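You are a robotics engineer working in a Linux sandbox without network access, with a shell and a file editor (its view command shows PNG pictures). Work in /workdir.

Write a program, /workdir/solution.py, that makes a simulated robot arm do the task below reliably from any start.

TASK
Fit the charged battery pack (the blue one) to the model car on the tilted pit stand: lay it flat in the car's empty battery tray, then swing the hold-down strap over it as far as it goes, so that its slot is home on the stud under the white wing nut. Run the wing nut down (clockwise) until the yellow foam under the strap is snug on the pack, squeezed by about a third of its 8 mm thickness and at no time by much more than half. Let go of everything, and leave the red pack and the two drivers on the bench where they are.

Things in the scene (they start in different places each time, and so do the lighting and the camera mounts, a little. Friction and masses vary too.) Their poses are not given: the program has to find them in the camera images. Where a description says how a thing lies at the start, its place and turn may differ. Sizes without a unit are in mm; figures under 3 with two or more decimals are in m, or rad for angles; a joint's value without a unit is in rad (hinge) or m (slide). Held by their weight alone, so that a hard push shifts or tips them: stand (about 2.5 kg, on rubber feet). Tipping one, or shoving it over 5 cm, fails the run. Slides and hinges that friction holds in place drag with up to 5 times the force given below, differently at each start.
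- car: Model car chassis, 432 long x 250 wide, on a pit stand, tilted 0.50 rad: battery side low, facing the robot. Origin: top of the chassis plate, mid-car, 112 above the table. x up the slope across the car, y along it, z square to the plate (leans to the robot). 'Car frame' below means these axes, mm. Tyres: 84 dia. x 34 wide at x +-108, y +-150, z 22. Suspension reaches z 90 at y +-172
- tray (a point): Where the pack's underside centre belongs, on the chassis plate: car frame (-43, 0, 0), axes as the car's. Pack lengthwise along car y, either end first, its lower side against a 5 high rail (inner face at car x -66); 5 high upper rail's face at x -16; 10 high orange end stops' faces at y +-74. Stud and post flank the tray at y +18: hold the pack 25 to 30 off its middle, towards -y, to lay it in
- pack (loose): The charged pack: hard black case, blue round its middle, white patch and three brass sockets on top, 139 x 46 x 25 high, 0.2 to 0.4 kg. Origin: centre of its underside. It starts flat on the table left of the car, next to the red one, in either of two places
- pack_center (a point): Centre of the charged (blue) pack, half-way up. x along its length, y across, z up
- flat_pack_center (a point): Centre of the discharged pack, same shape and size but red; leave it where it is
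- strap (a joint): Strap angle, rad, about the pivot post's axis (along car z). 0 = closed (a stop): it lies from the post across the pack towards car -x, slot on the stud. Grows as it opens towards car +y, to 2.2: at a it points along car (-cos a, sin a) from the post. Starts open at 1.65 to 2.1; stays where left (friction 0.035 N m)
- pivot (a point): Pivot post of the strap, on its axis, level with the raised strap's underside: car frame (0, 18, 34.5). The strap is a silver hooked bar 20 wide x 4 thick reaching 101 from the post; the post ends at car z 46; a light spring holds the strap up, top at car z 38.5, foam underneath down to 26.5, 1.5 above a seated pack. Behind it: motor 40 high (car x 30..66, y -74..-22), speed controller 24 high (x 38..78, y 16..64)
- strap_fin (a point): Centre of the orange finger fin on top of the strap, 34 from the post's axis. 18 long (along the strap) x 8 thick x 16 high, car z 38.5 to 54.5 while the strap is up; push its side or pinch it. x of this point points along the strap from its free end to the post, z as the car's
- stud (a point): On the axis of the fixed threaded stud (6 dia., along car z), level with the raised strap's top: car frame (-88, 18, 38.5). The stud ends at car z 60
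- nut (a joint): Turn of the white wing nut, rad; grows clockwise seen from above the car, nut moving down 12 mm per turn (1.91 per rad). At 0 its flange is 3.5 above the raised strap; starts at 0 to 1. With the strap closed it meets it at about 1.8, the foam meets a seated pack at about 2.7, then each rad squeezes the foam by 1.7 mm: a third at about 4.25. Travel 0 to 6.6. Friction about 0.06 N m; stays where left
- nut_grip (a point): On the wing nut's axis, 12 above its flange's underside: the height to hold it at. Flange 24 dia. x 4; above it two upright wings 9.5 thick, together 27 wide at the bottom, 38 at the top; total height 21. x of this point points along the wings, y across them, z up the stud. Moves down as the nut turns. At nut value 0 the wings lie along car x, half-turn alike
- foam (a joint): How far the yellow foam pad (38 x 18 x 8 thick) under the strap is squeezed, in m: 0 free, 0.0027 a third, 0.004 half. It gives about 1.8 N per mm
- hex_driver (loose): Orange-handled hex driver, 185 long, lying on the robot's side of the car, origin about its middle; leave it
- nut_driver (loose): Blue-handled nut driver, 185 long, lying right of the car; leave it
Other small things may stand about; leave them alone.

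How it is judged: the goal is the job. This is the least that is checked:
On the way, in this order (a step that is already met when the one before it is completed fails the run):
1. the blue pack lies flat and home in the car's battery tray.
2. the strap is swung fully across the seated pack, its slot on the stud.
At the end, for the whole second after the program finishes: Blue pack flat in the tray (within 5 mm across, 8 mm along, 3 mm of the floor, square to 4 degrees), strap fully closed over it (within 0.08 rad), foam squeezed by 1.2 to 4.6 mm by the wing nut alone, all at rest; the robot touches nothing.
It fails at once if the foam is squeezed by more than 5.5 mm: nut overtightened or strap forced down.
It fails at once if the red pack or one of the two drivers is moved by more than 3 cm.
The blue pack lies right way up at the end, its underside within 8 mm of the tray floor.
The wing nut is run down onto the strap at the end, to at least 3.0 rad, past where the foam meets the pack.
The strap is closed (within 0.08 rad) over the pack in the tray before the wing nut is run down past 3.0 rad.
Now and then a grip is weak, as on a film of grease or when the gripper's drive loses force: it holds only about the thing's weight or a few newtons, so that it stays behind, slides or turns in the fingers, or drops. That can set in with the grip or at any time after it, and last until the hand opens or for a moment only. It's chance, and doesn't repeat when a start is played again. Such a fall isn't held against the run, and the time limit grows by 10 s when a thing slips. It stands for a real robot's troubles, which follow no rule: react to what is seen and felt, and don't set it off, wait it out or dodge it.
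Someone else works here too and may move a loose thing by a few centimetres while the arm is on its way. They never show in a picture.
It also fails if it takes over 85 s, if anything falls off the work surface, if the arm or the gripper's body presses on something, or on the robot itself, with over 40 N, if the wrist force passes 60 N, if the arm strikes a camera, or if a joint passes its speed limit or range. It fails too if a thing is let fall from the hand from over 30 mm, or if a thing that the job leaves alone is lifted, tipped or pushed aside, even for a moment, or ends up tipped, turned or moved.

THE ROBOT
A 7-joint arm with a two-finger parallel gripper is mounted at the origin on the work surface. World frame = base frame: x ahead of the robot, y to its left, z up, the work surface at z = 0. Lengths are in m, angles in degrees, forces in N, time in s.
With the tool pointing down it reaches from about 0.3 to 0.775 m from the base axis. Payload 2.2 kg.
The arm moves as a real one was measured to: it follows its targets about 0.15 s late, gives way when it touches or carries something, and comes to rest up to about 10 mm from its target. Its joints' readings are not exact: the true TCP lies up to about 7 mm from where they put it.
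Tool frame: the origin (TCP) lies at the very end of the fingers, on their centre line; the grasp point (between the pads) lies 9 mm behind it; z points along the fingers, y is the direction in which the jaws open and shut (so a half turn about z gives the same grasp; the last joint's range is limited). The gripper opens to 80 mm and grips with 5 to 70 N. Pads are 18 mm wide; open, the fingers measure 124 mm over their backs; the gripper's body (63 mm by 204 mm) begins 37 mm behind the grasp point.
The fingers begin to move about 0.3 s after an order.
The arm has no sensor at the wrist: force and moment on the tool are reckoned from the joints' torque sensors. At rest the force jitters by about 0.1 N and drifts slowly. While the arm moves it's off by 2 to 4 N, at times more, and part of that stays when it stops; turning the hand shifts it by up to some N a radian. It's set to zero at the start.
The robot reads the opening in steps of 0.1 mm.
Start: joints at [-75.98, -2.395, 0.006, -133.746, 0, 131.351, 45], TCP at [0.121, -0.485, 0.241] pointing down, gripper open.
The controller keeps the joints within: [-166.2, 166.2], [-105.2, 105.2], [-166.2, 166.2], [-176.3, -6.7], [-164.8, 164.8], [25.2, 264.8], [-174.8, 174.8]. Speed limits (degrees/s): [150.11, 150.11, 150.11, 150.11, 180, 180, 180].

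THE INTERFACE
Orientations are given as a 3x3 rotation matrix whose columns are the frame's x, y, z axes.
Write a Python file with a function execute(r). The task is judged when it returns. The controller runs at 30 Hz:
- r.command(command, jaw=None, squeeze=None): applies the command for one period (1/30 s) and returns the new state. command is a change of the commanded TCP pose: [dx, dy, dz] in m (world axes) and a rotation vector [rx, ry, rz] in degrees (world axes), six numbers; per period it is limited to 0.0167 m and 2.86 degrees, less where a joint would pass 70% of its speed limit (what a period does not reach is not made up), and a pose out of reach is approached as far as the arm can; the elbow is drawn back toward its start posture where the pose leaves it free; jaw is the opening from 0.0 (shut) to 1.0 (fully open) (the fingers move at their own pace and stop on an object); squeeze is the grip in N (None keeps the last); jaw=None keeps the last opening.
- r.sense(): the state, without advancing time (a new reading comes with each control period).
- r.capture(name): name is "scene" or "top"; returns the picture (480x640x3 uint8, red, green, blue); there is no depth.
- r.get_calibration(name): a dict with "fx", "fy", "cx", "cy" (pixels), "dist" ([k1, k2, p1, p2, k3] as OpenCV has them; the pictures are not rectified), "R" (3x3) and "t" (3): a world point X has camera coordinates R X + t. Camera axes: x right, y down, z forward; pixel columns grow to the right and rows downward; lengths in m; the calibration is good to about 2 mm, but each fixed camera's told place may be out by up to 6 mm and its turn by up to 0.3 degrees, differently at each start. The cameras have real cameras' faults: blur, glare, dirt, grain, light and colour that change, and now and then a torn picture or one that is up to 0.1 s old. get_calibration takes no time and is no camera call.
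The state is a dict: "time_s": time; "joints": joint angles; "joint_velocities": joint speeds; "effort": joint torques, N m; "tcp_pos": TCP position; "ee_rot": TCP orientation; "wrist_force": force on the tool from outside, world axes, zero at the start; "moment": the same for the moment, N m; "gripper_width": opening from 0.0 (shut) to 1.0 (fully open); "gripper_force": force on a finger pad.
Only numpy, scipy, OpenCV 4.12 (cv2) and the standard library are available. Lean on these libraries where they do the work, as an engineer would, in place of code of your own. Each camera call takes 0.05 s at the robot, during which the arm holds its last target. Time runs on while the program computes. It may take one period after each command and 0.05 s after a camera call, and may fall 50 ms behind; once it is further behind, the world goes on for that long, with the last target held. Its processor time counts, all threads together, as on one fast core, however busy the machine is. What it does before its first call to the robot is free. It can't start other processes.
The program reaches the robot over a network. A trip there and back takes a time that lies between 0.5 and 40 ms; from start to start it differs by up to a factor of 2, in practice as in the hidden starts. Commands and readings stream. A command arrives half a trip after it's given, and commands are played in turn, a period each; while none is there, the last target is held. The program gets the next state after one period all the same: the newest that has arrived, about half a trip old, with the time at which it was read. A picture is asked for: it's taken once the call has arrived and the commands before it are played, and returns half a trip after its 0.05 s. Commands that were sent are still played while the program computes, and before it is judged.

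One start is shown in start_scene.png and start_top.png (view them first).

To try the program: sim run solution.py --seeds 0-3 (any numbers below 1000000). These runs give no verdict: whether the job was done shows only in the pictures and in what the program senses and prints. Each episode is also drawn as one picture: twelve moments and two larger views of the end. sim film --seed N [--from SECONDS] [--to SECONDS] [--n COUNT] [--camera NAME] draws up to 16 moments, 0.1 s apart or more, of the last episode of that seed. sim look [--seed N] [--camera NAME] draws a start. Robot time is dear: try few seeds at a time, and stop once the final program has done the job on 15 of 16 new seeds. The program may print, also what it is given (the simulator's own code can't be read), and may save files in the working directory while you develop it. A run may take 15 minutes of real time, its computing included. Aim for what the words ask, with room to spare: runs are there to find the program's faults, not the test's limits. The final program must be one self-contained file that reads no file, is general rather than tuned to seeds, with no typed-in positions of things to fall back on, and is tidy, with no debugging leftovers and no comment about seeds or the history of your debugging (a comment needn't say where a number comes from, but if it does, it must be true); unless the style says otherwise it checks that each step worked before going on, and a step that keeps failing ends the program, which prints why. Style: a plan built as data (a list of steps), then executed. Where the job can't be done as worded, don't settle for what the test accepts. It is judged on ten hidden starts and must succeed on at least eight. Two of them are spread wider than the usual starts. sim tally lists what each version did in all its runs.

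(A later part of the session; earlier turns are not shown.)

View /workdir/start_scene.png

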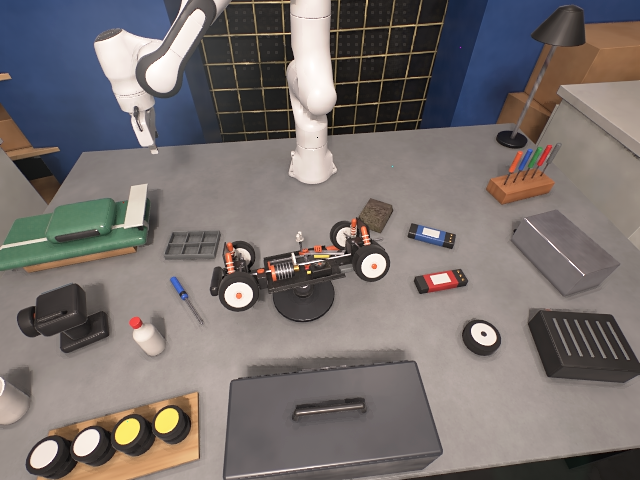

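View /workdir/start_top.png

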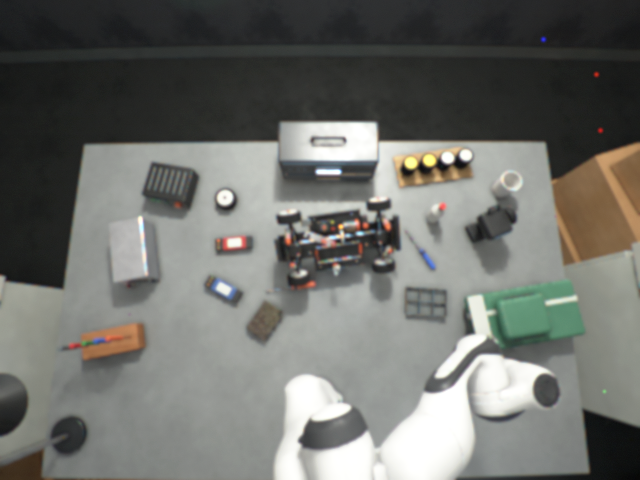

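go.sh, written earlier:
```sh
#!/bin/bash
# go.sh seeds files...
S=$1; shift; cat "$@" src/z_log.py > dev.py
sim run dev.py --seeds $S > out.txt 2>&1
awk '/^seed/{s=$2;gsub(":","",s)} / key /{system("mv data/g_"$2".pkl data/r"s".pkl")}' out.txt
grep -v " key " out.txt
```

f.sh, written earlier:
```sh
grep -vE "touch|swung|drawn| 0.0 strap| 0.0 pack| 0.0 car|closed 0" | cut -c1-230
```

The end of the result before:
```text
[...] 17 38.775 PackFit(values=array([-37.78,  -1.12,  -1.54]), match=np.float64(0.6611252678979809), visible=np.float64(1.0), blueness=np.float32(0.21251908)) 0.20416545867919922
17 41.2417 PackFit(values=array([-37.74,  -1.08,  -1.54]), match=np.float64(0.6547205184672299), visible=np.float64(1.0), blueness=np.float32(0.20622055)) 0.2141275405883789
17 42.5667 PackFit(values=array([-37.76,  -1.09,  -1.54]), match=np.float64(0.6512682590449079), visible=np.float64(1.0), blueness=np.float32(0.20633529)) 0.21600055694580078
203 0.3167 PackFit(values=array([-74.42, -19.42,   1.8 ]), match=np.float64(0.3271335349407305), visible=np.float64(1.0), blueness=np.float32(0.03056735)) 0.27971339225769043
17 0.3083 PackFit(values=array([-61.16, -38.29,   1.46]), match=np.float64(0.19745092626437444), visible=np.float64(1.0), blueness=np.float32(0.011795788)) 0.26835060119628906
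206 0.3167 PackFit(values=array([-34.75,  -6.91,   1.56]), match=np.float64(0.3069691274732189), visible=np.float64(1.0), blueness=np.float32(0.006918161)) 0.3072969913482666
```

```bash
cd /workdir; export OMP_NUM_THREADS=1; python3 - <<'E'
from rep import rep
s=open('src/c_job.py').read()
a=s.index('        views = [self.arm.look("top")]');b=s.index('            raise StepFailed("the blue pack is not lying right')
rep('src/c_job.py',(s[a:b],'''        fit = pack_on_tray_fit(self.arm.look("top"), self.seen_car["top"])
        x, y, yaw = fit.values
        skew = wrap(2 * yaw - np.pi) / 2
        self.say('retake', fit[1:], x, y, skew)
        if fit.match < 0.42 or fit.blueness < 0.05 or abs(x - TRAY_X) > 20 or abs(y) > 45 or abs(skew) > 0.4:
'''),
("        self.grasp, self.hold = self.grasp._replace(facing=1, hold=hold), hold\n","""        on_bench = self.grasp.tool.child(np.zeros(3), turn(np.arccos(self.grasp.facing) * Z))
        self.grasp, self.hold = self.grasp._replace(tool=on_bench, facing=1, hold=hold), hold
"""),
("flat_pose(x, y, skew).child([0, -along","flat_pose((x + TRAY_X) / 2, y, skew).child([0, -along"),
("        tool = self.car.child(*flat_pose((x + TRAY_X) / 2, y, skew).child([0, -along, PADS_HEIGHT - PAD_CENTRE + 5], ALONG_TRAY))",
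 "        pack = self.car.child(*flat_pose(x + np.clip(TRAY_X - x, -3, 3), y, skew))\n        tool = pack.child([0, -along, PADS_HEIGHT - PAD_CENTRE + 4], ALONG_TRAY)"))
E
cat > inj3.py <<'E'

_c0=Job.check_pack_seated;_n=[0]
def _c(self):
    _n[0]+=1
    if _n[0]<3: raise StepFailed("injected")
    _c0(self)
Job.check_pack_seated=_c
PLAN[9].checks[0]=_c
E
./go.sh 19 src/[abc]_*.py inj3.py | sh f.sh
```

```text
seed 19: ran (29.88 s, 2.44 s of it while the program computed)
  peaks (forces smoothed over 0.04 s; joint_speed as a share of its limit): {'wrist_N': 7.18, 'joint_speed': 0.57}
  printed:
    13.8 offset [4.73, -1.66, 0.15] [0.0, 16.0, -6.0, -158.0, 3.0, 203.0, -42.0]
    14.2 grasp 1.0 78.0 -15.27 [48.0, -18.0, 0.0, 0.0] [0.0, 0.0, 150.0]
    14.3 pack ['scene', 'top'] [[615.38, 213.8, -1.09, 0.88, 1.0, 0.26], [611.48, 213.79, -1.11, 0.88, 0.48, 0.17]]
    14.3 grasp 1.0 78.0 -17.03 [48.0, -18.0, 0.0, 0.0] [0.0, 0.0, 150.0]
    15.1 pack ['scene', 'top'] [[615.35, 213.82, -1.09, 0.88, 1.0, 0.27], [611.46, 213.77, -1.11, 0.88, 0.48, 0.17]]
    15.1 grasp 1.0 78.0 -17.04 [48.0, -18.0, 0.0, 0.0] [0.0, 0.0, 150.0]
    15.7 pack ['scene', 'top'] [[615.33, 213.84, -1.09, 0.88, 1.0, 0.26], [611.49, 213.73, -1.11, 0.87, 0.48, 0.17]]
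    15.7 grasp 1.0 78.0 -17.06 [48.0, -18.0, 0.0, 0.0] [0.0, 0.0, 150.0]
    16.2 pack ['scene', 'top'] [[615.33, 213.83, -1.09, 0.88, 1.0, 0.27], [611.43, 213.77, -1.11, 0.88, 0.48, 0.17]]
    'approach the pack' failed: the pack lies too close to the car for the hand
    21.9 pack ['scene', 'top'] [[615.34, 213.83, -1.09, 0.88, 1.0, 0.25], [611.3, 213.69, -1.11, 0.88, 0.48, 0.18]]
    21.9 grasp 1.0 78.0 -17.09 [48.0, -18.0, 0.0, 0.0] [0.0, 0.0, 150.0]
    22.7 pack ['scene', 'top'] [[615.35, 213.83, -1.09, 0.88, 1.0, 0.25], [611.39, 213.68, -1.11, 0.88, 0.48, 0.18]]
    22.7 grasp 1.0 78.0 -17.05 [48.0, -18.0, 0.0, 0.0] [0.0, 0.0, 150.0]
    23.3 pack ['scene', 'top'] [[615.36, 213.84, -1.08, 0.88, 1.0, 0.25], [611.33, 213.74, -1.11, 0.88, 0.48, 0.18]]
    23.3 grasp 1.0 78.0 -17.1 [48.0, -18.0, 0.0, 0.0] [0.0, 0.0, 150.0]
    23.8 pack ['scene', 'top'] [[615.37, 213.85, -1.09, 0.88, 1.0, 0.25], [611.38, 213.71, -1.11, 0.88, 0.48, 0.18]]
    23.8 grasp 1.0 78.0 -17.06 [48.0, -18.0, 0.0, 0.0] [0.0, 0.0, 150.0]
    24.4 pack ['scene', 'top'] [[615.35, 213.85, -1.09, 0.88, 1.0, 0.25], [611.27, 213.62, -1.11, 0.88, 0.48, 0.17]]
    'approach the pack' failed: the pack lies too close to the car for the hand
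    25.7 pack ['scene', 'top'] [[615.34, 213.83, -1.08, 0.88, 1.0, 0.25], [611.32, 213.69, -1.11, 0.88, 0.48, 0.18]]
    25.7 grasp 1.0 78.0 -17.12 [48.0, -18.0, 0.0, 0.0] [0.0, 0.0, 150.0]
    26.3 pack ['scene', 'top'] [[615.32, 213.81, -1.09, 0.88, 1.0, 0.25], [611.39, 213.73, -1.11, 0.88, 0.48, 0.18]]
    26.3 grasp 1.0 78.0 -17.05 [48.0, -18.0, 0.0, 0.0] [0.0, 0.0, 150.0]
    26.9 pack ['scene', 'top'] [[615.36, 213.83, -1.09, 0.88, 1.0, 0.25], [611.31, 213.68, -1.11, 0.88, 0.48, 0.18]]
    26.9 grasp 1.0 78.0 -17.08 [48.0, -18.0, 0.0, 0.0] [0.0, 0.0, 150.0]
    27.5 pack ['scene', 'top'] [[615.34, 213.85, -1.09, 0.88, 1.0, 0.25], [611.34, 213.72, -1.11, 0.88, 0.48, 0.18]]
    27.5 grasp 1.0 78.0 -17.07 [48.0, -18.0, 0.0, 0.0] [0.0, 0.0, 150.0]
    28.1 pack ['scene', 'top'] [[615.38, 213.8, -1.09, 0.88, 1.0, 0.25], [611.4, 213.7, -1.11, 0.88, 0.48, 0.18]]
    'approach the pack' failed: the pack lies too close to the car for the hand
    Stopping: 'approach the pack' failed 3 times.
1 run
```

```bash
cd /workdir; export OMP_NUM_THREADS=1; python3 - <<'E'
from off import *
from util import save
d=pickle.load(open('data/r19.pkl','rb'))
pickle.dump(dict(cal=d['cal'],s=d['s0'],img={n:[p[2] for p in d['pics'] if p[0]==n][:3] for n in CAMERAS}),open('data/s19.pkl','wb'))
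R=[]
for s in (19,100):
    V=views(s);c=car_from_wheels(V[0]);print(c);car=car_pose(*c)
    R.append(np.hstack([cv2.resize(cv2.getRectSubPix(v.image*150,(200,130),tuple(v.project(car.to_world([0,220,-50])))),None,fx=4,fy=4,interpolation=cv2.INTER_CUBIC) for v in V[:2]]))
save('pics/a.png',np.vstack(R))
E
```

View /workdir/pics/a.png

```text
[516.83 -10.33  -0.2 ]
[555.84  -8.25  -0.21]
```

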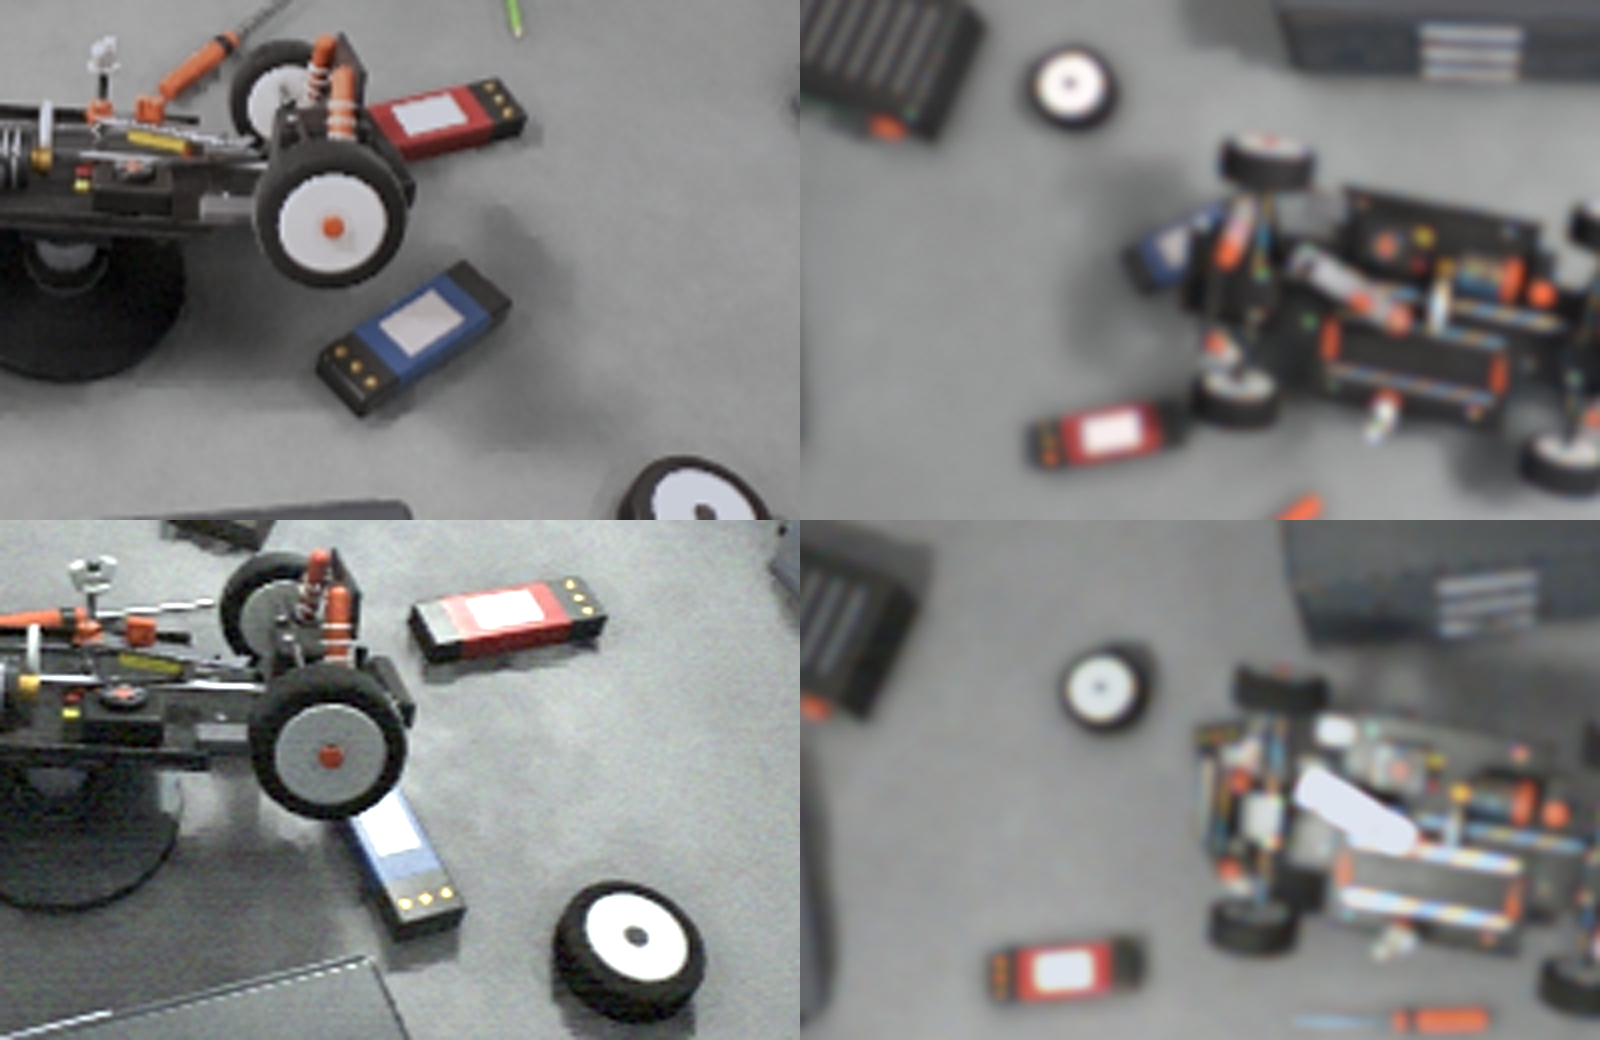

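```bash
cd /workdir; export OMP_NUM_THREADS=1; python3 - <<'E'
from rep import rep
s=open('src/c_job.py').read()
a=s.index('    def pushing_pose');b=s.index('    def go_to_entry');c=s.index('    def push_pack_clear');d=s.index('    def look_again_for_pack')
rep('src/c_job.py',(s[a:b],'''    def shoves(self):
        """For each way of shifting the pack over the bench, the least leaning hand that clears the car."""
        car = self.car.to_world(np.vstack(CAR_SOLIDS))
        away = np.sign(self.car.to_local(self.pack.pos)[1]) * self.car.rot[:, 1]
        for heading, way in product((0, np.pi), (push_on_flank, push_on_end, pull_by_end)):
            for lean in (0, 0.3, 0.6):
                tool, direction, opening = way(self.pack.child(np.zeros(3), turn(heading * Z)), away, lean)
                reversed_tool = tool.child(np.zeros(3), turn(np.pi * Z))
                tool = min(tool, reversed_tool, key=lambda pose: abs(self.arm.turns_to(pose)[2]))
                clearance, entry = self.way_in(tool, opening)
                onward = [hand_clearance(tool.shifted(step * direction), opening, car) for step in range(30, 211, 30)]
                if min(clearance, *onward) > LEAST_CLEARANCE:
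                    self.say('lean', way.__name__, lean, clearance, min(onward))
                    yield Shove(tool, entry, opening, direction, 0)
                    break

    def best_shove(self):
        """The shortest shove over bare bench that makes room to grip the pack, if there is one."""
        car = self.car.to_world(np.vstack(CAR_SOLIDS))
        obstacles = KDTree(np.vstack([self.red_pack.to_world(PACK_FOOTPRINT), car[car[:, 2] < 35]])[:, :2])
        options = []
        for shove in self.shoves():
            for distance in range(20, 201, 20):
                pack = self.pack.shifted(distance * shove.direction)
                footprint = pack.to_world(PACK_FOOTPRINT)
                if obstacles.query(footprint[:, :2])[0].min() < 12 or cluttered(self.bench, footprint):
                    break
                clearance = self.best_grasp(pack).clearance
                if clearance > LEAST_CLEARANCE:
                    cost = distance + 10 * max(AMPLE_CLEARANCE - clearance, 0) + 40 * (shove.opening > 0)
                    options.append((cost, shove._replace(distance=distance)))
                    self.say('push', distance, clearance)
                if clearance > AMPLE_CLEARANCE:
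                    break
        return min(options, key=lambda option: option[0])[1] if options else None

'''),(s[c:d],'''    def shove_pack(self, tool, entry, opening, direction, distance):
        arm = self.arm
        arm.set_jaws(opening, 30)
        self.go_to_entry(Pose(entry, tool.rot))
        self.descend(tool)
        if opening:
            arm.work_jaws(0)
            arm.move(tool.shifted(distance * direction + 3 * Z), 80, arm.resists(direction, 12))
            arm.work_jaws(opening)
        else:
            arm.move(tool.shifted((distance + RUN_UP) * direction), 60, arm.resists(direction, 12))
            arm.wait(0.2)
            arm.move(arm.goal.shifted(-6 * direction - 30 * tool.rot[:, 2]), 120)
        arm.move(Pose(entry + distance * direction, tool.rot))
        self.pack = self.pack.shifted(distance * direction)

'''),
('''            push = grasp.clearance < LEAST_CLEARANCE and self.best_push()
            if push and leg == 0:
                self.go_to_entry(Pose(push[1], push[0].rot))
            elif push:
                self.push_pack_clear(*push)
                self.pack = self.pack.shifted(push[2])
''','''            shove = grasp.clearance < LEAST_CLEARANCE and self.best_shove()
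            if shove and leg == 0:
                self.go_to_entry(Pose(shove.entry, shove.tool.rot))
            elif shove:
                self.shove_pack(*shove)
'''),("push it clear if the car","shove it clear if the car"),
("ALONG_TRAY = ","RUN_UP = 10.0                                       # between the fingers and the pack before a push\nALONG_TRAY = "),
('''

def upright(pose):''','''# A push with shut fingers (opening 0), or a pull, that slides the pack away from the car.
Shove = namedtuple("Shove", "tool entry opening direction distance")


def push_on_flank(pack, away, lean):
    """(tool pose, direction, opening), as for the next two; the hand leans `away` from the car."""
    lean *= np.sign(away @ pack.rot[:, 1])
    place = [0, -PACK_HALF_WIDTH - TIP_HALF_WIDTH - RUN_UP - 20 * max(lean, 0), 10]
    return pack.child(place, turn(-lean * X) @ pointing_down(np.pi / 2)), pack.rot[:, 1], 0


def push_on_end(pack, away, lean):
    lean *= np.sign(away @ pack.rot[:, 1])
    place = [-PACK_HALF_LENGTH - TIP_HALF_THICKNESS - RUN_UP, 0, 10 + 8 * abs(lean)]
    return pack.child(place, turn(-lean * X) @ pointing_down(np.pi / 2)), pack.rot[:, 0], 0


def pull_by_end(pack, away, lean):
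    pads = pack.child([PACK_HALF_LENGTH - 14, 0, PADS_HEIGHT], turn(lean * Y) @ pointing_down(0))
    return pads.child(PAD_CENTRE * Z), away, 72


def upright(pose):'''))
E
sed -i 's/best_push/best_shove/g;s/round(np.linalg.norm(p\[2\]))/(p.distance,p.opening)/;s/+\[203\]/+[203,19]/' t1.py t5.py; python3 t1.py "[19,100,108,127,203]"; python3 t5.py;  ./go.sh 19 src/[abc]_*.py | sh f.sh
```

```text
19 1.64 -17 lean pull_by_end 0.6 26.0 46.77 push 40.0 11.42 push 60.0 16.59 push 80.0 36.55 0.0 0.06
100 1.56 -25 0.0 0.03
108 1.66 -2 lean push_on_flank 0.0 11.99 31.35 push 20.0 11.16 push 40.0 21.88 lean push_on_end 0.0 54.66 41.23 push 40.0 11.21 push 60.0 11.21 push 80.0 20.68 lean pull_by_end 0.3 9.42 31.91 push 20.0 9.28 push 40.0 17.11 push 60.0 21.34 lean push_on_end 0.0 54.66 41.52 push 20.0 10.06 push 40.0 18.64 lean pull_by_end 0.3 21.44 19.42 push 20.0 9.28 push 40.0 17.11 push 60.0 21.34 0.0 0.11
127 1.67 -1 lean push_on_end 0.3 34.2 32.58 push 20.0 18.24 lean pull_by_end 0.3 32.32 53.56 push 20.0 18.37 lean push_on_flank 0.6 33.12 60.45 push 20.0 15.16 push 40.0 23.21 lean push_on_end 0.3 73.8 32.8 push 180.0 13.55 0.0 0.12
203 0.92 -11 lean push_on_end 0.0 25.03 20.58 push 100.0 18.48 lean push_on_flank 0.3 12.05 40.0 lean push_on_end 0.0 38.8 20.93 push 120.0 11.48 push 140.0 12.88 push 160.0 16.46 push 200.0 12.88 0.0 0.13
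5 [('push', 5, (20, 0)), ('push', 4, (20, 0))]
100 [('none', -25, None), ('none', -10, None), ('none', -32, None), ('none', -22, None), ('none', -23, None), ('none', -13, None), ('none', -11, None), ('none', -35, None), ('none', -17, None), ('none', -17, None)]
102 [('push', -4, (80, 0)), ('push', -5, (60, 0)), ('push', -7, (80, 0)), ('push', 3, (40, 0)), ('none', -7, None), ('push', -6, (40, 0))]
108 [('push', -2, (40, 0)), ('push', -3, (60, 0)), ('push', -15, (60, 0)), ('push', -21, (60, 0)), ('push', -1, (20, 0)), ('push', -5, (40, 0)), ('push', 0, (20, 0))]
109 [('push', 8, (20, 0)), ('push', -4, (20, 0))]
118 [('push', -1, (60, 0)), ('push', 2, (20, 0)), ('push', 1, (40, 0)), ('push', 1, (20, 0))]
120 [('push', -5, (40, 0)), ('push', 8, (40, 0)), ('push', 8, (20, 0))]
127 [('push', -1, (20, 0)), ('push', -4, (40, 0)), ('push', -11, (60, 0)), ('push', -16, (40, 0)), ('push', 9, (20, 0))]
203 [('push', -11, (100, 0)), ('push', -18, (120, 0)), ('push', -23, (140, 0)), ('push', -19, (140, 0)), ('tight', 8, None), ('push', -5, (80, 0)), ('push', -12, (80, 0)), ('none', -7, None), ('push', -18, (120, 0))]
19 [('push', -17, (60, 72)), ('push', -4, (40, 72)), ('push', -2, (60, 72)), ('push', -27, (80, 72)), ('push', -15, (40, 72)), ('push', 5, (20, 72)), ('push', -11, (60, 72)), ('push', -22, (60, 72)), ('push', -26, (80, 72)), ('push', -27, (80, 72))]
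Counter({'ok': 481, 'push': 45, 'none': 12, 'tight': 1})
seed 19: ran (83.34 s, 1.61 s of it while the program computed)
  peaks (forces smoothed over 0.04 s; joint_speed as a share of its limit): {'wrist_N': 10.5, 'joint_speed': 0.7}
  printed:
    13.8 offset [4.73, -1.64, 0.15] [0.0, 16.0, -6.0, -158.0, 3.0, 203.0, -42.0]
    14.2 grasp 1.0 78.0 -15.18 [48.0, -18.0, 0.0, 0.0] [0.0, 0.0, 150.0]
    14.2 lean pull_by_end 0.6 30.56 51.25
    14.2 push 40.0 12.84
    14.2 push 60.0 18.02
    18.9 pack ['scene', 'top'] [[615.39, 213.77, -1.08, 0.87, 1.0, 0.26], [611.47, 213.68, -1.1, 0.84, 0.48, 0.18]]
    18.9 grasp 1.0 78.0 -26.99 [30.0, -18.0, 0.0, 3.14] [0.0, 0.0, 150.0]
    18.9 lean pull_by_end 0.6 25.87 46.62
    18.9 push 40.0 11.3
    18.9 push 60.0 16.48
    18.9 push 80.0 36.43
    30.8 pack ['scene', 'top'] [[627.29, 272.33, -1.11, 0.84, 1.0, 0.21], [623.59, 270.95, -1.11, 0.84, 0.55, 0.13]]
    30.8 grasp 1.0 78.0 17.74 [30.0, -18.0, 0.0, 0.0] [0.0, 0.0, 150.0]
    36.1 gripped 45.32 58.68 [-0.13, -0.18, -1.54]
    36.9 level [-2.69, 3.09, 0.32] [0.9, 0.71, 0.27] [-2.69, 3.09, 0.32] [0.9, 0.71, 0.27]
    'ease the pack off the bench' failed: the pack has turned in the fingers
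    41.6 pack ['scene'] [[617.84, 280.43, -1.15, 0.83, 1.0, 0.21]]
    41.6 grasp 1.0 78.0 27.96 [30.0, -18.0, 0.0, 0.0] [0.0, 0.0, 150.0]
    42.4 pack ['scene'] [[617.89, 280.45, -1.15, 0.83, 1.0, 0.21]]
    42.4 grasp 1.0 78.0 28.12 [30.0, -18.0, 0.0, 0.0] [0.0, 0.0, 150.0]
    46.5 gripped 45.32 69.87 [0.16, -0.2, -1.8]
    47.3 level [-2.18, -0.24, 0.02] [0.9, 0.71, 0.23] [-2.18, -0.25, 0.02] [0.9, 0.7, 0.23]
    48.8 level [-1.5, 2.22, 0.01] [0.83, 0.74, 0.25] [-1.5, 2.22, 0.01] [0.83, 0.73, 0.25]
    53.7 hold [0.79, 33.84, -17.83, -0.01, 3.14] [0.9, 36.55, -17.81, -0.01, 0.0] 45.32 69.87
    57.7 landed -40.0 0.5 0.38 4.25 0.0 -59.43 [-40.05, -34.33, 10.29] [4.0, 14.0, -3.0, -156.0, 16.0, 199.0, -49.0]
    59.7 squared [-0.18, -36.13, 12.47] 1.59
    61.1 seated [0.41, -0.62, -0.0] [0.62, 0.21, 0.29]
    68.0 pushed [-36.59, 30.38, 45.92] -0.62 [0.74, 8.4, -0.92] [60.0, 11.0, -50.0, -158.0, 15.0, 191.0, -36.0]
    69.2 closed 1.05 1.05 1.05
    73.7 nut 10.88 56.7 [-89.2, 19.13, 47.67] 0.5 [40.0, 9.0, -25.0, -164.0, 26.0, 200.0, -106.0]
    79.2 turned 10.14 60.23 [-88.56, 15.29, 41.62] 4.24 [12.0, 9.0, 4.0, -161.0, 41.0, 199.0, 93.0]
    81.5 SHIFTED [-2.58, -0.61, 1.41] 0.01
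    81.5 seated [1.34, -0.99, 0.0] [0.75, 0.37, 0.3]
    Done: pack seated, strap closed, wing nut at 4.24 rad.
1 run
```

```bash
cd /workdir; ./go.sh 20 src/[abc]_*.py inj3.py | sh f.sh
```

```text
seed 20: ran (75.53 s, 1.62 s of it while the program computed)
  peaks (forces smoothed over 0.04 s; joint_speed as a share of its limit): {'wrist_N': 11.86, 'joint_speed': 0.66}; upsets: ['pack was moved 26 mm at 16.4 s']
  printed:
    13.0 offset [3.47, 3.77, 1.31] [-10.0, 22.0, 4.0, -145.0, -4.0, 195.0, -46.0]
    13.3 grasp 1.0 78.0 70.31 [30.0, -18.0, 0.0, 0.0] [0.0, 0.0, 150.0]
    17.7 pack ['scene'] [[340.31, 358.07, 0.75, 0.85, 1.0, 0.31]]
    17.7 grasp 1.0 78.0 96.44 [30.0, -18.0, 0.0, 0.0] [0.0, 0.0, 150.0]
    21.7 gripped 45.47 69.24 [0.1, -0.15, -0.28]
    22.6 level [-3.7, -0.72, 0.04] [0.81, 0.61, 0.21] [-3.69, -0.77, 0.04] [0.81, 0.6, 0.21]
    24.1 level [-1.09, -0.25, 0.03] [0.86, 0.69, 0.43] [-11.3, 19.98, -0.01] [0.83, 0.83, 0.38]
    28.0 hold [0.65, 25.56, -18.27, -0.01, 3.14] [0.82, 28.43, -18.22, -0.01, 0.0] 45.47 69.22
    31.2 landed -40.0 0.5 0.49 0.89 0.0 -7.41 [-39.46, -27.7, 10.58] [-2.0, 20.0, 1.0, -144.0, 4.0, 192.0, -49.0]
    33.1 squared [-0.24, -27.19, 11.74] 1.51
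    'let go of the pack' failed: injected
    38.7 pack [] []
    38.7 retake [0.69, 1.0, 0.21] -43.91 -0.11 0.02
    45.2 gripped 45.32 69.55 [0.46, -0.14, 1.12]
    47.3 hold [0.69, 28.72, -19.7, -0.0, 3.14] [0.83, 30.62, -19.72, -0.0, 0.0] 45.32 69.56
    50.6 landed -40.0 0.5 1.05 1.49 0.0 6.23 [-40.64, -29.92, 11.86] [-1.0, 20.0, -0.0, -144.0, -1.0, 192.0, -44.0]
    52.6 squared [-0.52, -30.09, 13.63] 1.65
    54.1 seated [1.41, -0.73, -0.03] [0.59, 0.31, 0.36]
    60.0 pushed [-35.8, 30.64, 45.58] -0.36 [1.44, 6.73, -0.76] [23.0, 14.0, -18.0, -147.0, -4.0, 188.0, -33.0]
    65.8 nut 10.58 59.08 [-88.72, 18.55, 46.57] 0.5 [24.0, 14.0, -19.0, -155.0, -3.0, 196.0, -96.0]
    71.3 turned 10.58 60.01 [-87.03, 18.23, 39.27] 4.23 [0.0, 15.0, 13.0, -151.0, 37.0, 195.0, 83.0]
    73.7 seated [1.07, -1.79, -0.0] [0.67, 0.42, 0.36]
    Done: pack seated, strap closed, wing nut at 4.23 rad.
1 run
```

```bash
cd /workdir; python3 build.py; python3 lint.py solution.py u;awk 'length>120{print FNR": "$0}' solution.py; grep -nE '#|"""' solution.py | sed -n '60,200p' | cut -c1-150; sim run solution.py --seeds 210-215
```

```text
unused ['execute']
562:        """Take the place where the TCP has been stopped as the goal."""
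568:        """Advance at an even pace until `stop`. True if it came within `distance`."""
573:        """A test of whether the force against `direction` has grown by `limit` from now."""
581:        """Order an opening and wait, compliant, until the fingers have stopped."""
593:        """The fingers, the hand and the arm's links as convex point clouds in the world."""
614:# ---------------------------------------------------------------- the job
616:TIP_HALF_THICKNESS, TIP_HALF_WIDTH = 14.3, 9.0      # of the shut fingertips
617:PAD_CENTRE = 8.0                                    # behind the TCP; a held pack pivots about it
618:GRIP_OFFSET, PADS_HEIGHT = 30.0, 17.0               # the pads' centre from the pack's middle and above its underside
619:SQUARE_GRIP = 45.3                                  # the opening read with both pads flat on the pack
620:TRAVEL_HEIGHT = 255.0                               # above the bench: clears the whole car
621:WORK_HEIGHT = 74.0                                  # above the chassis plate: clears the nut and the fin
622:LEAST_CLEARANCE, AMPLE_CLEARANCE = 9.0, 18.0        # between the hand and the car
623:RUN_UP = 10.0                                       # between the fingers and the pack before a push
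626:# How the pack lies in the fingers: its middle and its underside from the pads' centre, how far its
627:# long end droops, and which end has the sockets (0: the long one, pi: the short one).
629:# The tool's pose on the pack, where it comes in from and how well that clears the car, which way along
630:# its x axis the long end points (1 or -1), the jaws' opening and the hold that should result.
632:# The height of the lowered pack at rest and where it first touched, and the car's y at which it bears.
634:# A push with shut fingers (opening 0), or a pull, that slides the pack away from the car.
639:    """(tool pose, direction, opening), as for the next two; the hand leans `away` from the car."""
661:    """`pose` with the fingers turned, by `share` of the way, to lean `tilt` straight away from the base."""
667:    """The second joint's angle with the TCP at `pose` and the hand at the car's tilt, in the arm's plane."""
676:    """`pose` without its sideways lean if the upper arm would stand upright there and whirl to supply it."""
681:    """What is known of the scene, and the actions, checks and recoveries that the plan names."""
685:        self.seen_car = {}                  # the car's pose as each camera has it
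686:        self.car = None                     # from here on, poses are as the arm's readings have them
688:        self.bench = None                   # the first top view, with the car and the blue pack hidden
691:        self.nudges = cycle([7.0, -14.0])   # along the slope, for when the tray is not felt
692:        self.leaning = False                # whether the hand is over the car, at the car's tilt
693:        self.felt_home = False              # whether a finger has felt the pack lying against the lower rail
694:        self.nut = 0.5                      # the middle of its starting range; the jaws square it up
696:    # ---- getting about
702:        """How far the long end of the pack in the hand, if any, hangs down."""
713:        """Go to above `goal` at a height that clears the car. True if `stop` ended it early."""
728:        """Go to `goal` over the car, taking on the car's tilt if the hand is still upright.
732:        """
744:        """Take the arm to the right of the car, out of both cameras' way."""
748:    # ---- the car
766:        """A scene picture; if it shows that the stand has shifted, the car's poses follow."""
775:        """Creep from `start` along `direction` until a pad touches; where that is, all in the car's frame."""
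787:        """The x at which the fingertips meet the lower rail's face, not its top edge or the floor."""
797:        """Touch the tray's floor, an end stop and the lower rail with the shut fingers."""
808:        """The fingertips may have come down on a rail: try again a little up, then down, the slope."""
812:    # ---- taking the pack
815:        """Look for the two packs on the bench. True if the blue one is seen."""
839:        """(clearance to the car, entry point) of the way down to `tool`: straight if it is clear, else aslant."""
851:        """The grasp that best clears the car and the red pack and suits the wrist."""
869:        """For each way of shifting the pack over the bench, the least leaning hand that clears the car."""
884:        """The shortest shove over bare bench that makes room to grip the pack, if there is one."""
928:        """Find the pack from where the hand is, or else with the arm swung out of the cameras' way."""
937:        """Hover over the pack and look again, as someone may have moved it; shove it clear if the car crowds it."""
956:        """Go down to `tool` along the fingers, feeling for anything in the way."""
975:        """Grip the pack. If it locks askew between the pads, which widens the grip, turn the hand to suit."""
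995:        """The frame between the pads: x to the pack's long end, z up the fingers."""
999:        """That frame, now, as the scene camera has it."""
1003:        """Update how the pack lies in the fingers, if the scene camera can tell."""
1024:        """The least shift that takes the pack from under the car without crowding the red one."""
1043:        """Lift the pack just far enough to show whether the grip holds it level."""
1052:        """Lift the pack the way the hand came in."""
1085:    # ---- laying it in
1088:        """Lower the pack at (x, y) until it rests.
1091:        """
1132:        """Put the pack down between the end stops, on the tray's floor or with only its edge on the upper rail."""
1137:            if rest > 14:                                       # on the nut or the post, or turned in the fingers
1141:            elif rest > (6 if load_y < -45 else 7.5):           # on an end stop
1143:            elif rest > 1 and first > 7.5 and not moved_along:  # perhaps pivoted up on the far end stop
1145:            elif rest > 3 and x < -37:                          # on a rail, and it may be the lower one
1154:        """Let go, and with the upper finger push the pack square against the lower rail."""
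1166:        """The pack must show flat in the tray; if it was felt there, only a clear picture can overrule that."""
1179:    # ---- getting the pack back
1182:        """Set the pack down where it came from, by feel, as it may hang from the fingers at any angle."""
1200:        # Where an end stands on the bench, the hand backs away from it until the pack pivots down.
1213:        """Find the pack where it lies askew on the tray and grip it again."""
1231:        """Find out where the pack has got to; the name of the step to go on from."""
1258:    # ---- the strap
1261:        """The hand's pose with its shut fingertips `gap` from the fin's open side."""
1267:        """Push the fin round until the strap stops, rising a little so as not to drag the foam onto the pack."""
1286:        def at_stop():              # a few newtons more would slide the stand
1301:        """The fin must not show much better at another angle; glare may pale it, and other things are orange too."""
1309:        """If the fin is not where the fingers left off, look for it all round."""
1315:    # ---- the wing nut
1322:        """The nut angle that the jaws stand at: of those a half turn apart, the one nearest `near`."""
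1326:        """Grip the wings and turn them towards NUT_SNUG as far as the wrist and the grip allow."""
1372:# ---------------------------------------------------------------- the plan
1374:# `action` and then each of `checks` may raise StepFailed. `recover` then puts things right and may
1375:# name the step to go on from; otherwise the same step is tried again, `tries` times in all.
seed 210: ran (60.67 s, 1.15 s of it while the program computed)
  peaks (forces smoothed over 0.04 s; joint_speed as a share of its limit): {'wrist_N': 11.05, 'joint_speed': 0.65}; upsets: ['pack was moved 23 mm at 17.3 s']
  printed:
    Done: pack seated, strap closed, wing nut at 4.23 rad.
seed 211: ran (60.93 s, 1.0 s of it while the program computed)
  peaks (forces smoothed over 0.04 s; joint_speed as a share of its limit): {'wrist_N': 11.08, 'joint_speed': 0.54}; upsets: ['pack was moved 22 mm at 17.1 s']
  printed:
    Done: pack seated, strap closed, wing nut at 4.23 rad.
seed 212: ran (58.01 s, 1.1 s of it while the program computed)
  peaks (forces smoothed over 0.04 s; joint_speed as a share of its limit): {'wrist_N': 13.55, 'joint_speed': 0.51}
  printed:
    Done: pack seated, strap closed, wing nut at 4.22 rad.
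seed 213: ran (66.5 s, 1.09 s of it while the program computed)
  peaks (forces smoothed over 0.04 s; joint_speed as a share of its limit): {'wrist_N': 10.31, 'joint_speed': 0.52}
  printed:
    Done: pack seated, strap closed, wing nut at 4.23 rad.
seed 214: ran (61.6 s, 1.07 s of it while the program computed)
  peaks (forces smoothed over 0.04 s; joint_speed as a share of its limit): {'wrist_N': 17.89, 'joint_speed': 0.67}; upsets: ['pack was moved 24 mm at 18.4 s']
  printed:
    Done: pack seated, strap closed, wing nut at 4.19 rad.
seed 215: ran (59.51 s, 1.11 s of it while the program computed)
  peaks (forces smoothed over 0.04 s; joint_speed as a share of its limit): {'wrist_N': 11.81, 'joint_speed': 0.51}; upsets: ['pack was moved 25 mm at 18.4 s']
  printed:
    Done: pack seated, strap closed, wing nut at 4.23 rad.
seed 210 drawn, picture: /workdir/pics/film_120_210.png
seed 211 drawn, picture: /workdir/pics/film_120_211.png
seed 212 drawn, picture: /workdir/pics/film_120_212.png
seed 213 drawn, picture: /workdir/pics/film_120_213.png
seed 214 drawn, picture: /workdir/pics/film_120_214.png
seed 215 drawn, picture: /workdir/pics/film_120_215.png
6 run
```

```bash
cd /workdir; sim run solution.py --seeds 216-220 | grep -v drawn; cat > ends.py <<'E'
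import cv2,glob,sys,numpy as np,os
T=[]
for s in eval(sys.argv[1]):
    im=cv2.imread(max(glob.glob(f'pics/film_*_{s}.png'),key=os.path.getmtime))
    o=cv2.resize(im[850:1000,740:1060],None,fx=2,fy=2,interpolation=cv2.INTER_CUBIC);cv2.putText(o,str(s),(5,22),0,.8,(0,255,0),2);T.append(o)
T+=[T[0]*0]*(-len(T)%3)
cv2.imwrite('pics/a.png',np.vstack([np.hstack(T[i:i+3]) for i in range(0,len(T),3)]))
E
python3 ends.py "range(210,221)"
```

View /workdir/pics/a.png

```text
seed 216: ran (57.48 s, 0.97 s of it while the program computed)
  peaks (forces smoothed over 0.04 s; joint_speed as a share of its limit): {'wrist_N': 11.7, 'joint_speed': 0.53}; upsets: ['pack was moved 17 mm at 16.6 s']
  printed:
    Done: pack seated, strap closed, wing nut at 4.23 rad.
seed 217: ran (57.48 s, 1.07 s of it while the program computed)
  peaks (forces smoothed over 0.04 s; joint_speed as a share of its limit): {'wrist_N': 8.4, 'joint_speed': 0.64}
  printed:
    Done: pack seated, strap closed, wing nut at 4.23 rad.
seed 218: ran (83.43 s, 1.1 s of it while the program computed)
  peaks (forces smoothed over 0.04 s; joint_speed as a share of its limit): {'wrist_N': 15.25, 'joint_speed': 0.7}; upsets: ['pack was moved 30 mm at 17.7 s']
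  printed:
    'ease the pack off the bench' failed: the pack has turned in the fingers
    'ease the pack off the bench' failed: the pack has turned in the fingers
    'ease the pack off the bench' failed: the pack has turned in the fingers
    Done: pack seated, strap closed, wing nut at 4.24 rad.
seed 219: ran (60.39 s, 1.27 s of it while the program computed)
  peaks (forces smoothed over 0.04 s; joint_speed as a share of its limit): {'wrist_N': 13.93, 'joint_speed': 0.51}; upsets: ['pack was moved 19 mm at 18.3 s']
  printed:
    'ease the pack off the bench' failed: the grip on the pack gave way
    Done: pack seated, strap closed, wing nut at 4.22 rad.
seed 220: ran (62.09 s, 1.24 s of it while the program computed)
  peaks (forces smoothed over 0.04 s; joint_speed as a share of its limit): {'wrist_N': 15.46, 'joint_speed': 0.56}
  printed:
    'grip the pack' failed: the jaws did not close firmly on the pack
    Done: pack seated, strap closed, wing nut at 4.24 rad.
5 run
```

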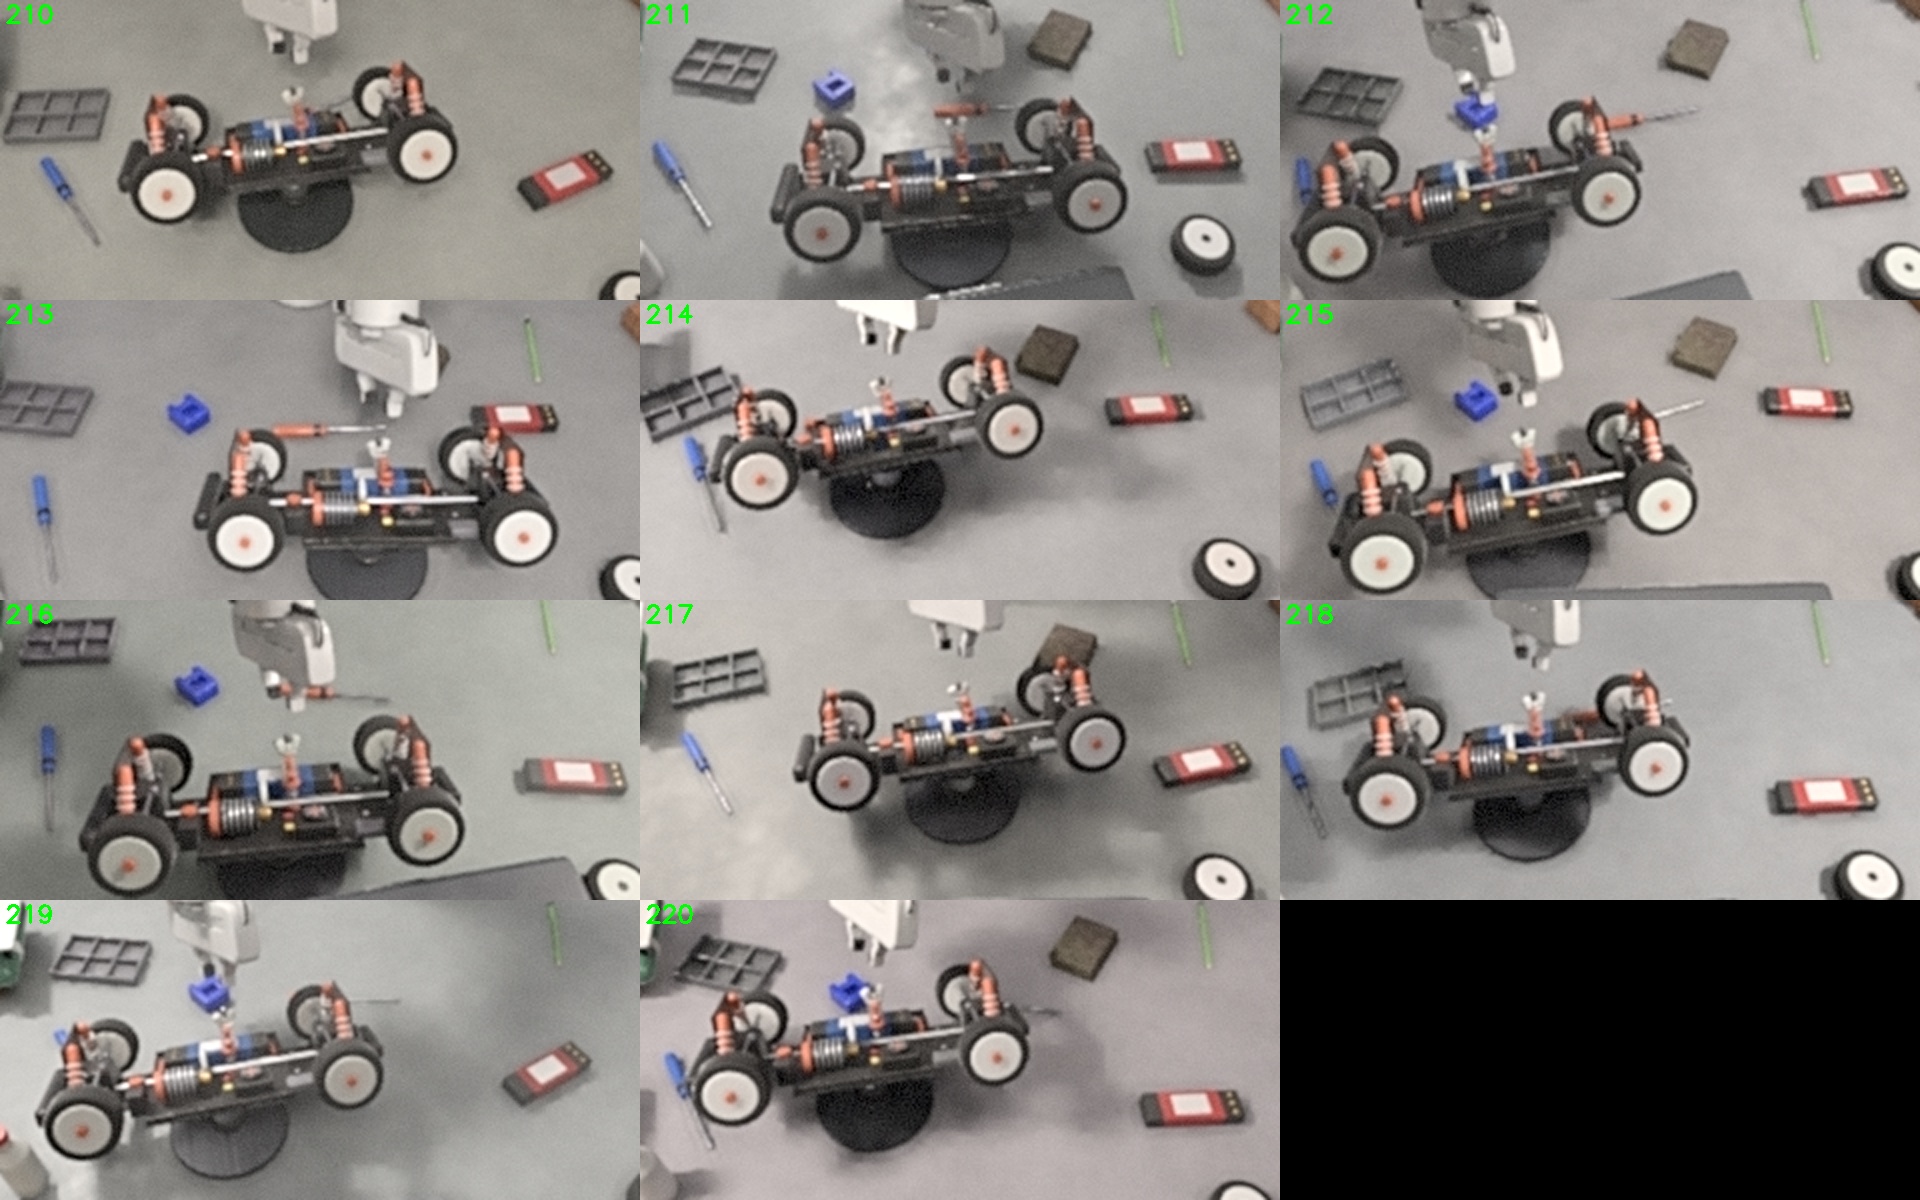

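```bash
cd /workdir; p=$(sim film --seed 218 --from 22.5 --to 42 --n 16 | awk '{print $2}'); cp $p pics/b.png; sim run solution.py --seeds 221-225 | grep -v drawn; python3 ends.py "range(221,226)"
```

View /workdir/pics/b.png

View /workdir/pics/a.png

```text
seed 221: ran (64.08 s, 1.02 s of it while the program computed)
  peaks (forces smoothed over 0.04 s; joint_speed as a share of its limit): {'wrist_N': 8.36, 'joint_speed': 0.69}; upsets: ['pack was moved 17 mm at 17.4 s']
  printed:
    Done: pack seated, strap closed, wing nut at 4.23 rad.
seed 222: ran (61.85 s, 1.08 s of it while the program computed)
  peaks (forces smoothed over 0.04 s; joint_speed as a share of its limit): {'wrist_N': 12.35, 'joint_speed': 0.5}; upsets: ['pack was moved 31 mm at 17.6 s']
  printed:
    Done: pack seated, strap closed, wing nut at 4.23 rad.
seed 223: ran (61.61 s, 1.03 s of it while the program computed)
  peaks (forces smoothed over 0.04 s; joint_speed as a share of its limit): {'wrist_N': 9.31, 'joint_speed': 0.53}; upsets: ['pack was moved 23 mm at 17.6 s']
  printed:
    Done: pack seated, strap closed, wing nut at 4.23 rad.
seed 224: ran (58.27 s, 1.01 s of it while the program computed)
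  peaks (forces smoothed over 0.04 s; joint_speed as a share of its limit): {'wrist_N': 10.09, 'joint_speed': 0.57}
  printed:
    Done: pack seated, strap closed, wing nut at 4.23 rad.
seed 225: ran (58.12 s, 1.06 s of it while the program computed)
  peaks (forces smoothed over 0.04 s; joint_speed as a share of its limit): {'wrist_N': 11.49, 'joint_speed': 0.61}; upsets: ['pack was moved 20 mm at 17.6 s']
  printed:
    Done: pack seated, strap closed, wing nut at 4.23 rad.
5 run
```

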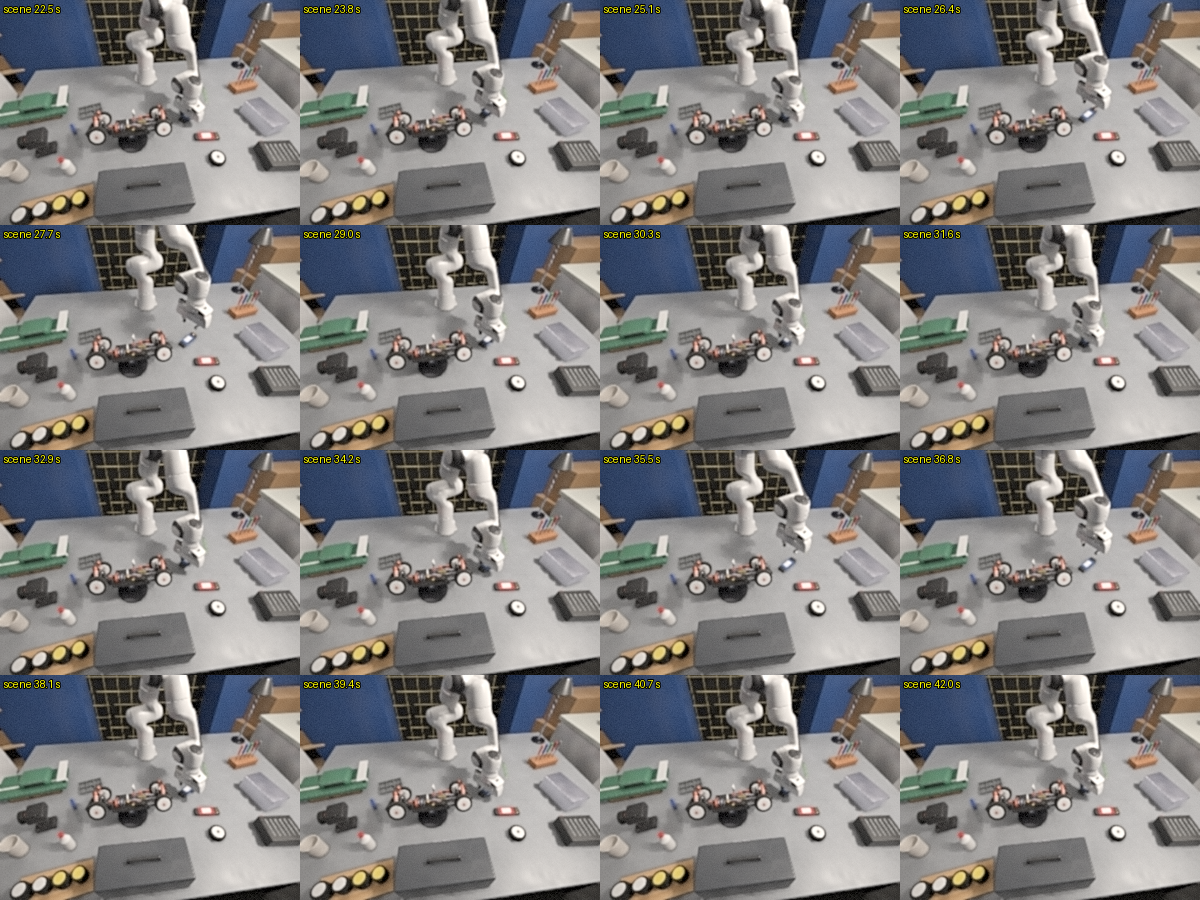

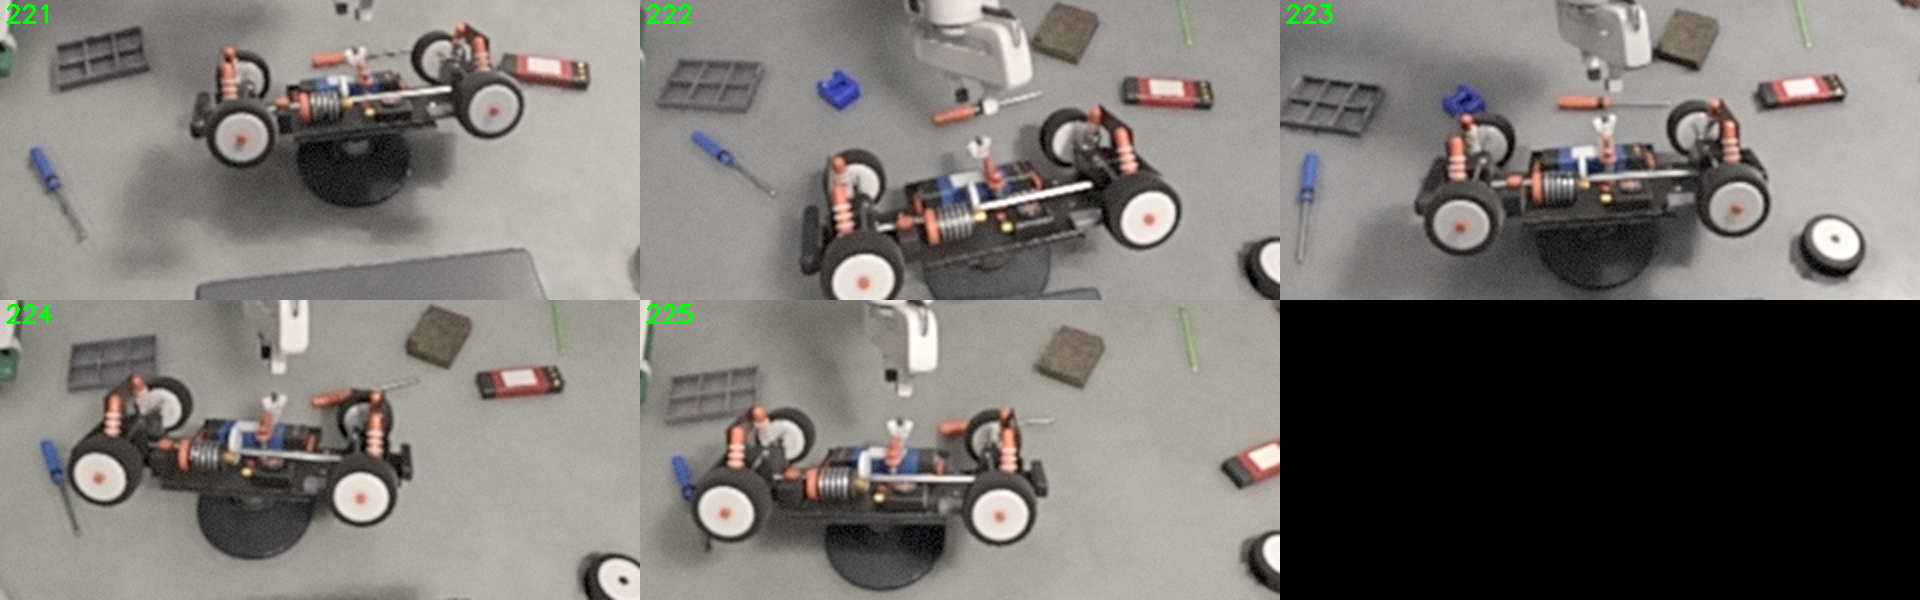

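```bash
cd /workdir; sim tally | tail -22; grep -nE "open\(|pickle|DBG|say|seed" solution.py; wc -l solution.py
```

```text
versions 1-21: 95 runs
version 22, dev.py: 1 runs, on seeds 15; peak wrist force 11 N, highest fall 0 mm, largest shift of a thing to be left alone 0 mm
version 23, dev.py: 1 runs, on seeds 15; peak wrist force 12 N, highest fall 19 mm, largest shift of a thing to be left alone 0 mm
version 24, dev.py: 1 runs, on seeds 17; peak wrist force 20 N, highest fall 1 mm, largest shift of a thing to be left alone 0 mm
version 25, dev.py: 1 runs, on seeds 18; peak wrist force 11 N, highest fall 0 mm, largest shift of a thing to be left alone 0 mm
version 26, solution.py: 4 runs, on seeds 200-203; peak wrist force 13 N, highest fall 0 mm, largest shift of a thing to be left alone 0 mm
version 27, dev.py: 1 runs, on seeds 203; peak wrist force 11 N, highest fall 0 mm, largest shift of a thing to be left alone 0 mm
version 28, solution.py: 5 runs, on seeds 203-207; peak wrist force 16 N, highest fall 0 mm, largest shift of a thing to be left alone 0 mm
version 29, dev.py: 2 runs, on seeds 203,206; peak wrist force 12 N, highest fall 0 mm, largest shift of a thing to be left alone 0 mm
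version 30, dev.py: 1 runs, on seeds 19; peak wrist force 7 N, highest fall 0 mm, largest shift of a thing to be left alone 0 mm
version 31, dev.py: 1 runs, on seeds 19; peak wrist force 10 N, highest fall 0 mm, largest shift of a thing to be left alone 0 mm
version 32, dev.py: 1 runs, on seeds 20; peak wrist force 12 N, highest fall 0 mm, largest shift of a thing to be left alone 0 mm
version 33, solution.py as it stands: 16 runs, on seeds 210-225; peak wrist force 18 N, highest fall 0 mm, largest shift of a thing to be left alone 0 mm
41:    """A step did not work; the message says why."""
1416 solution.py
```

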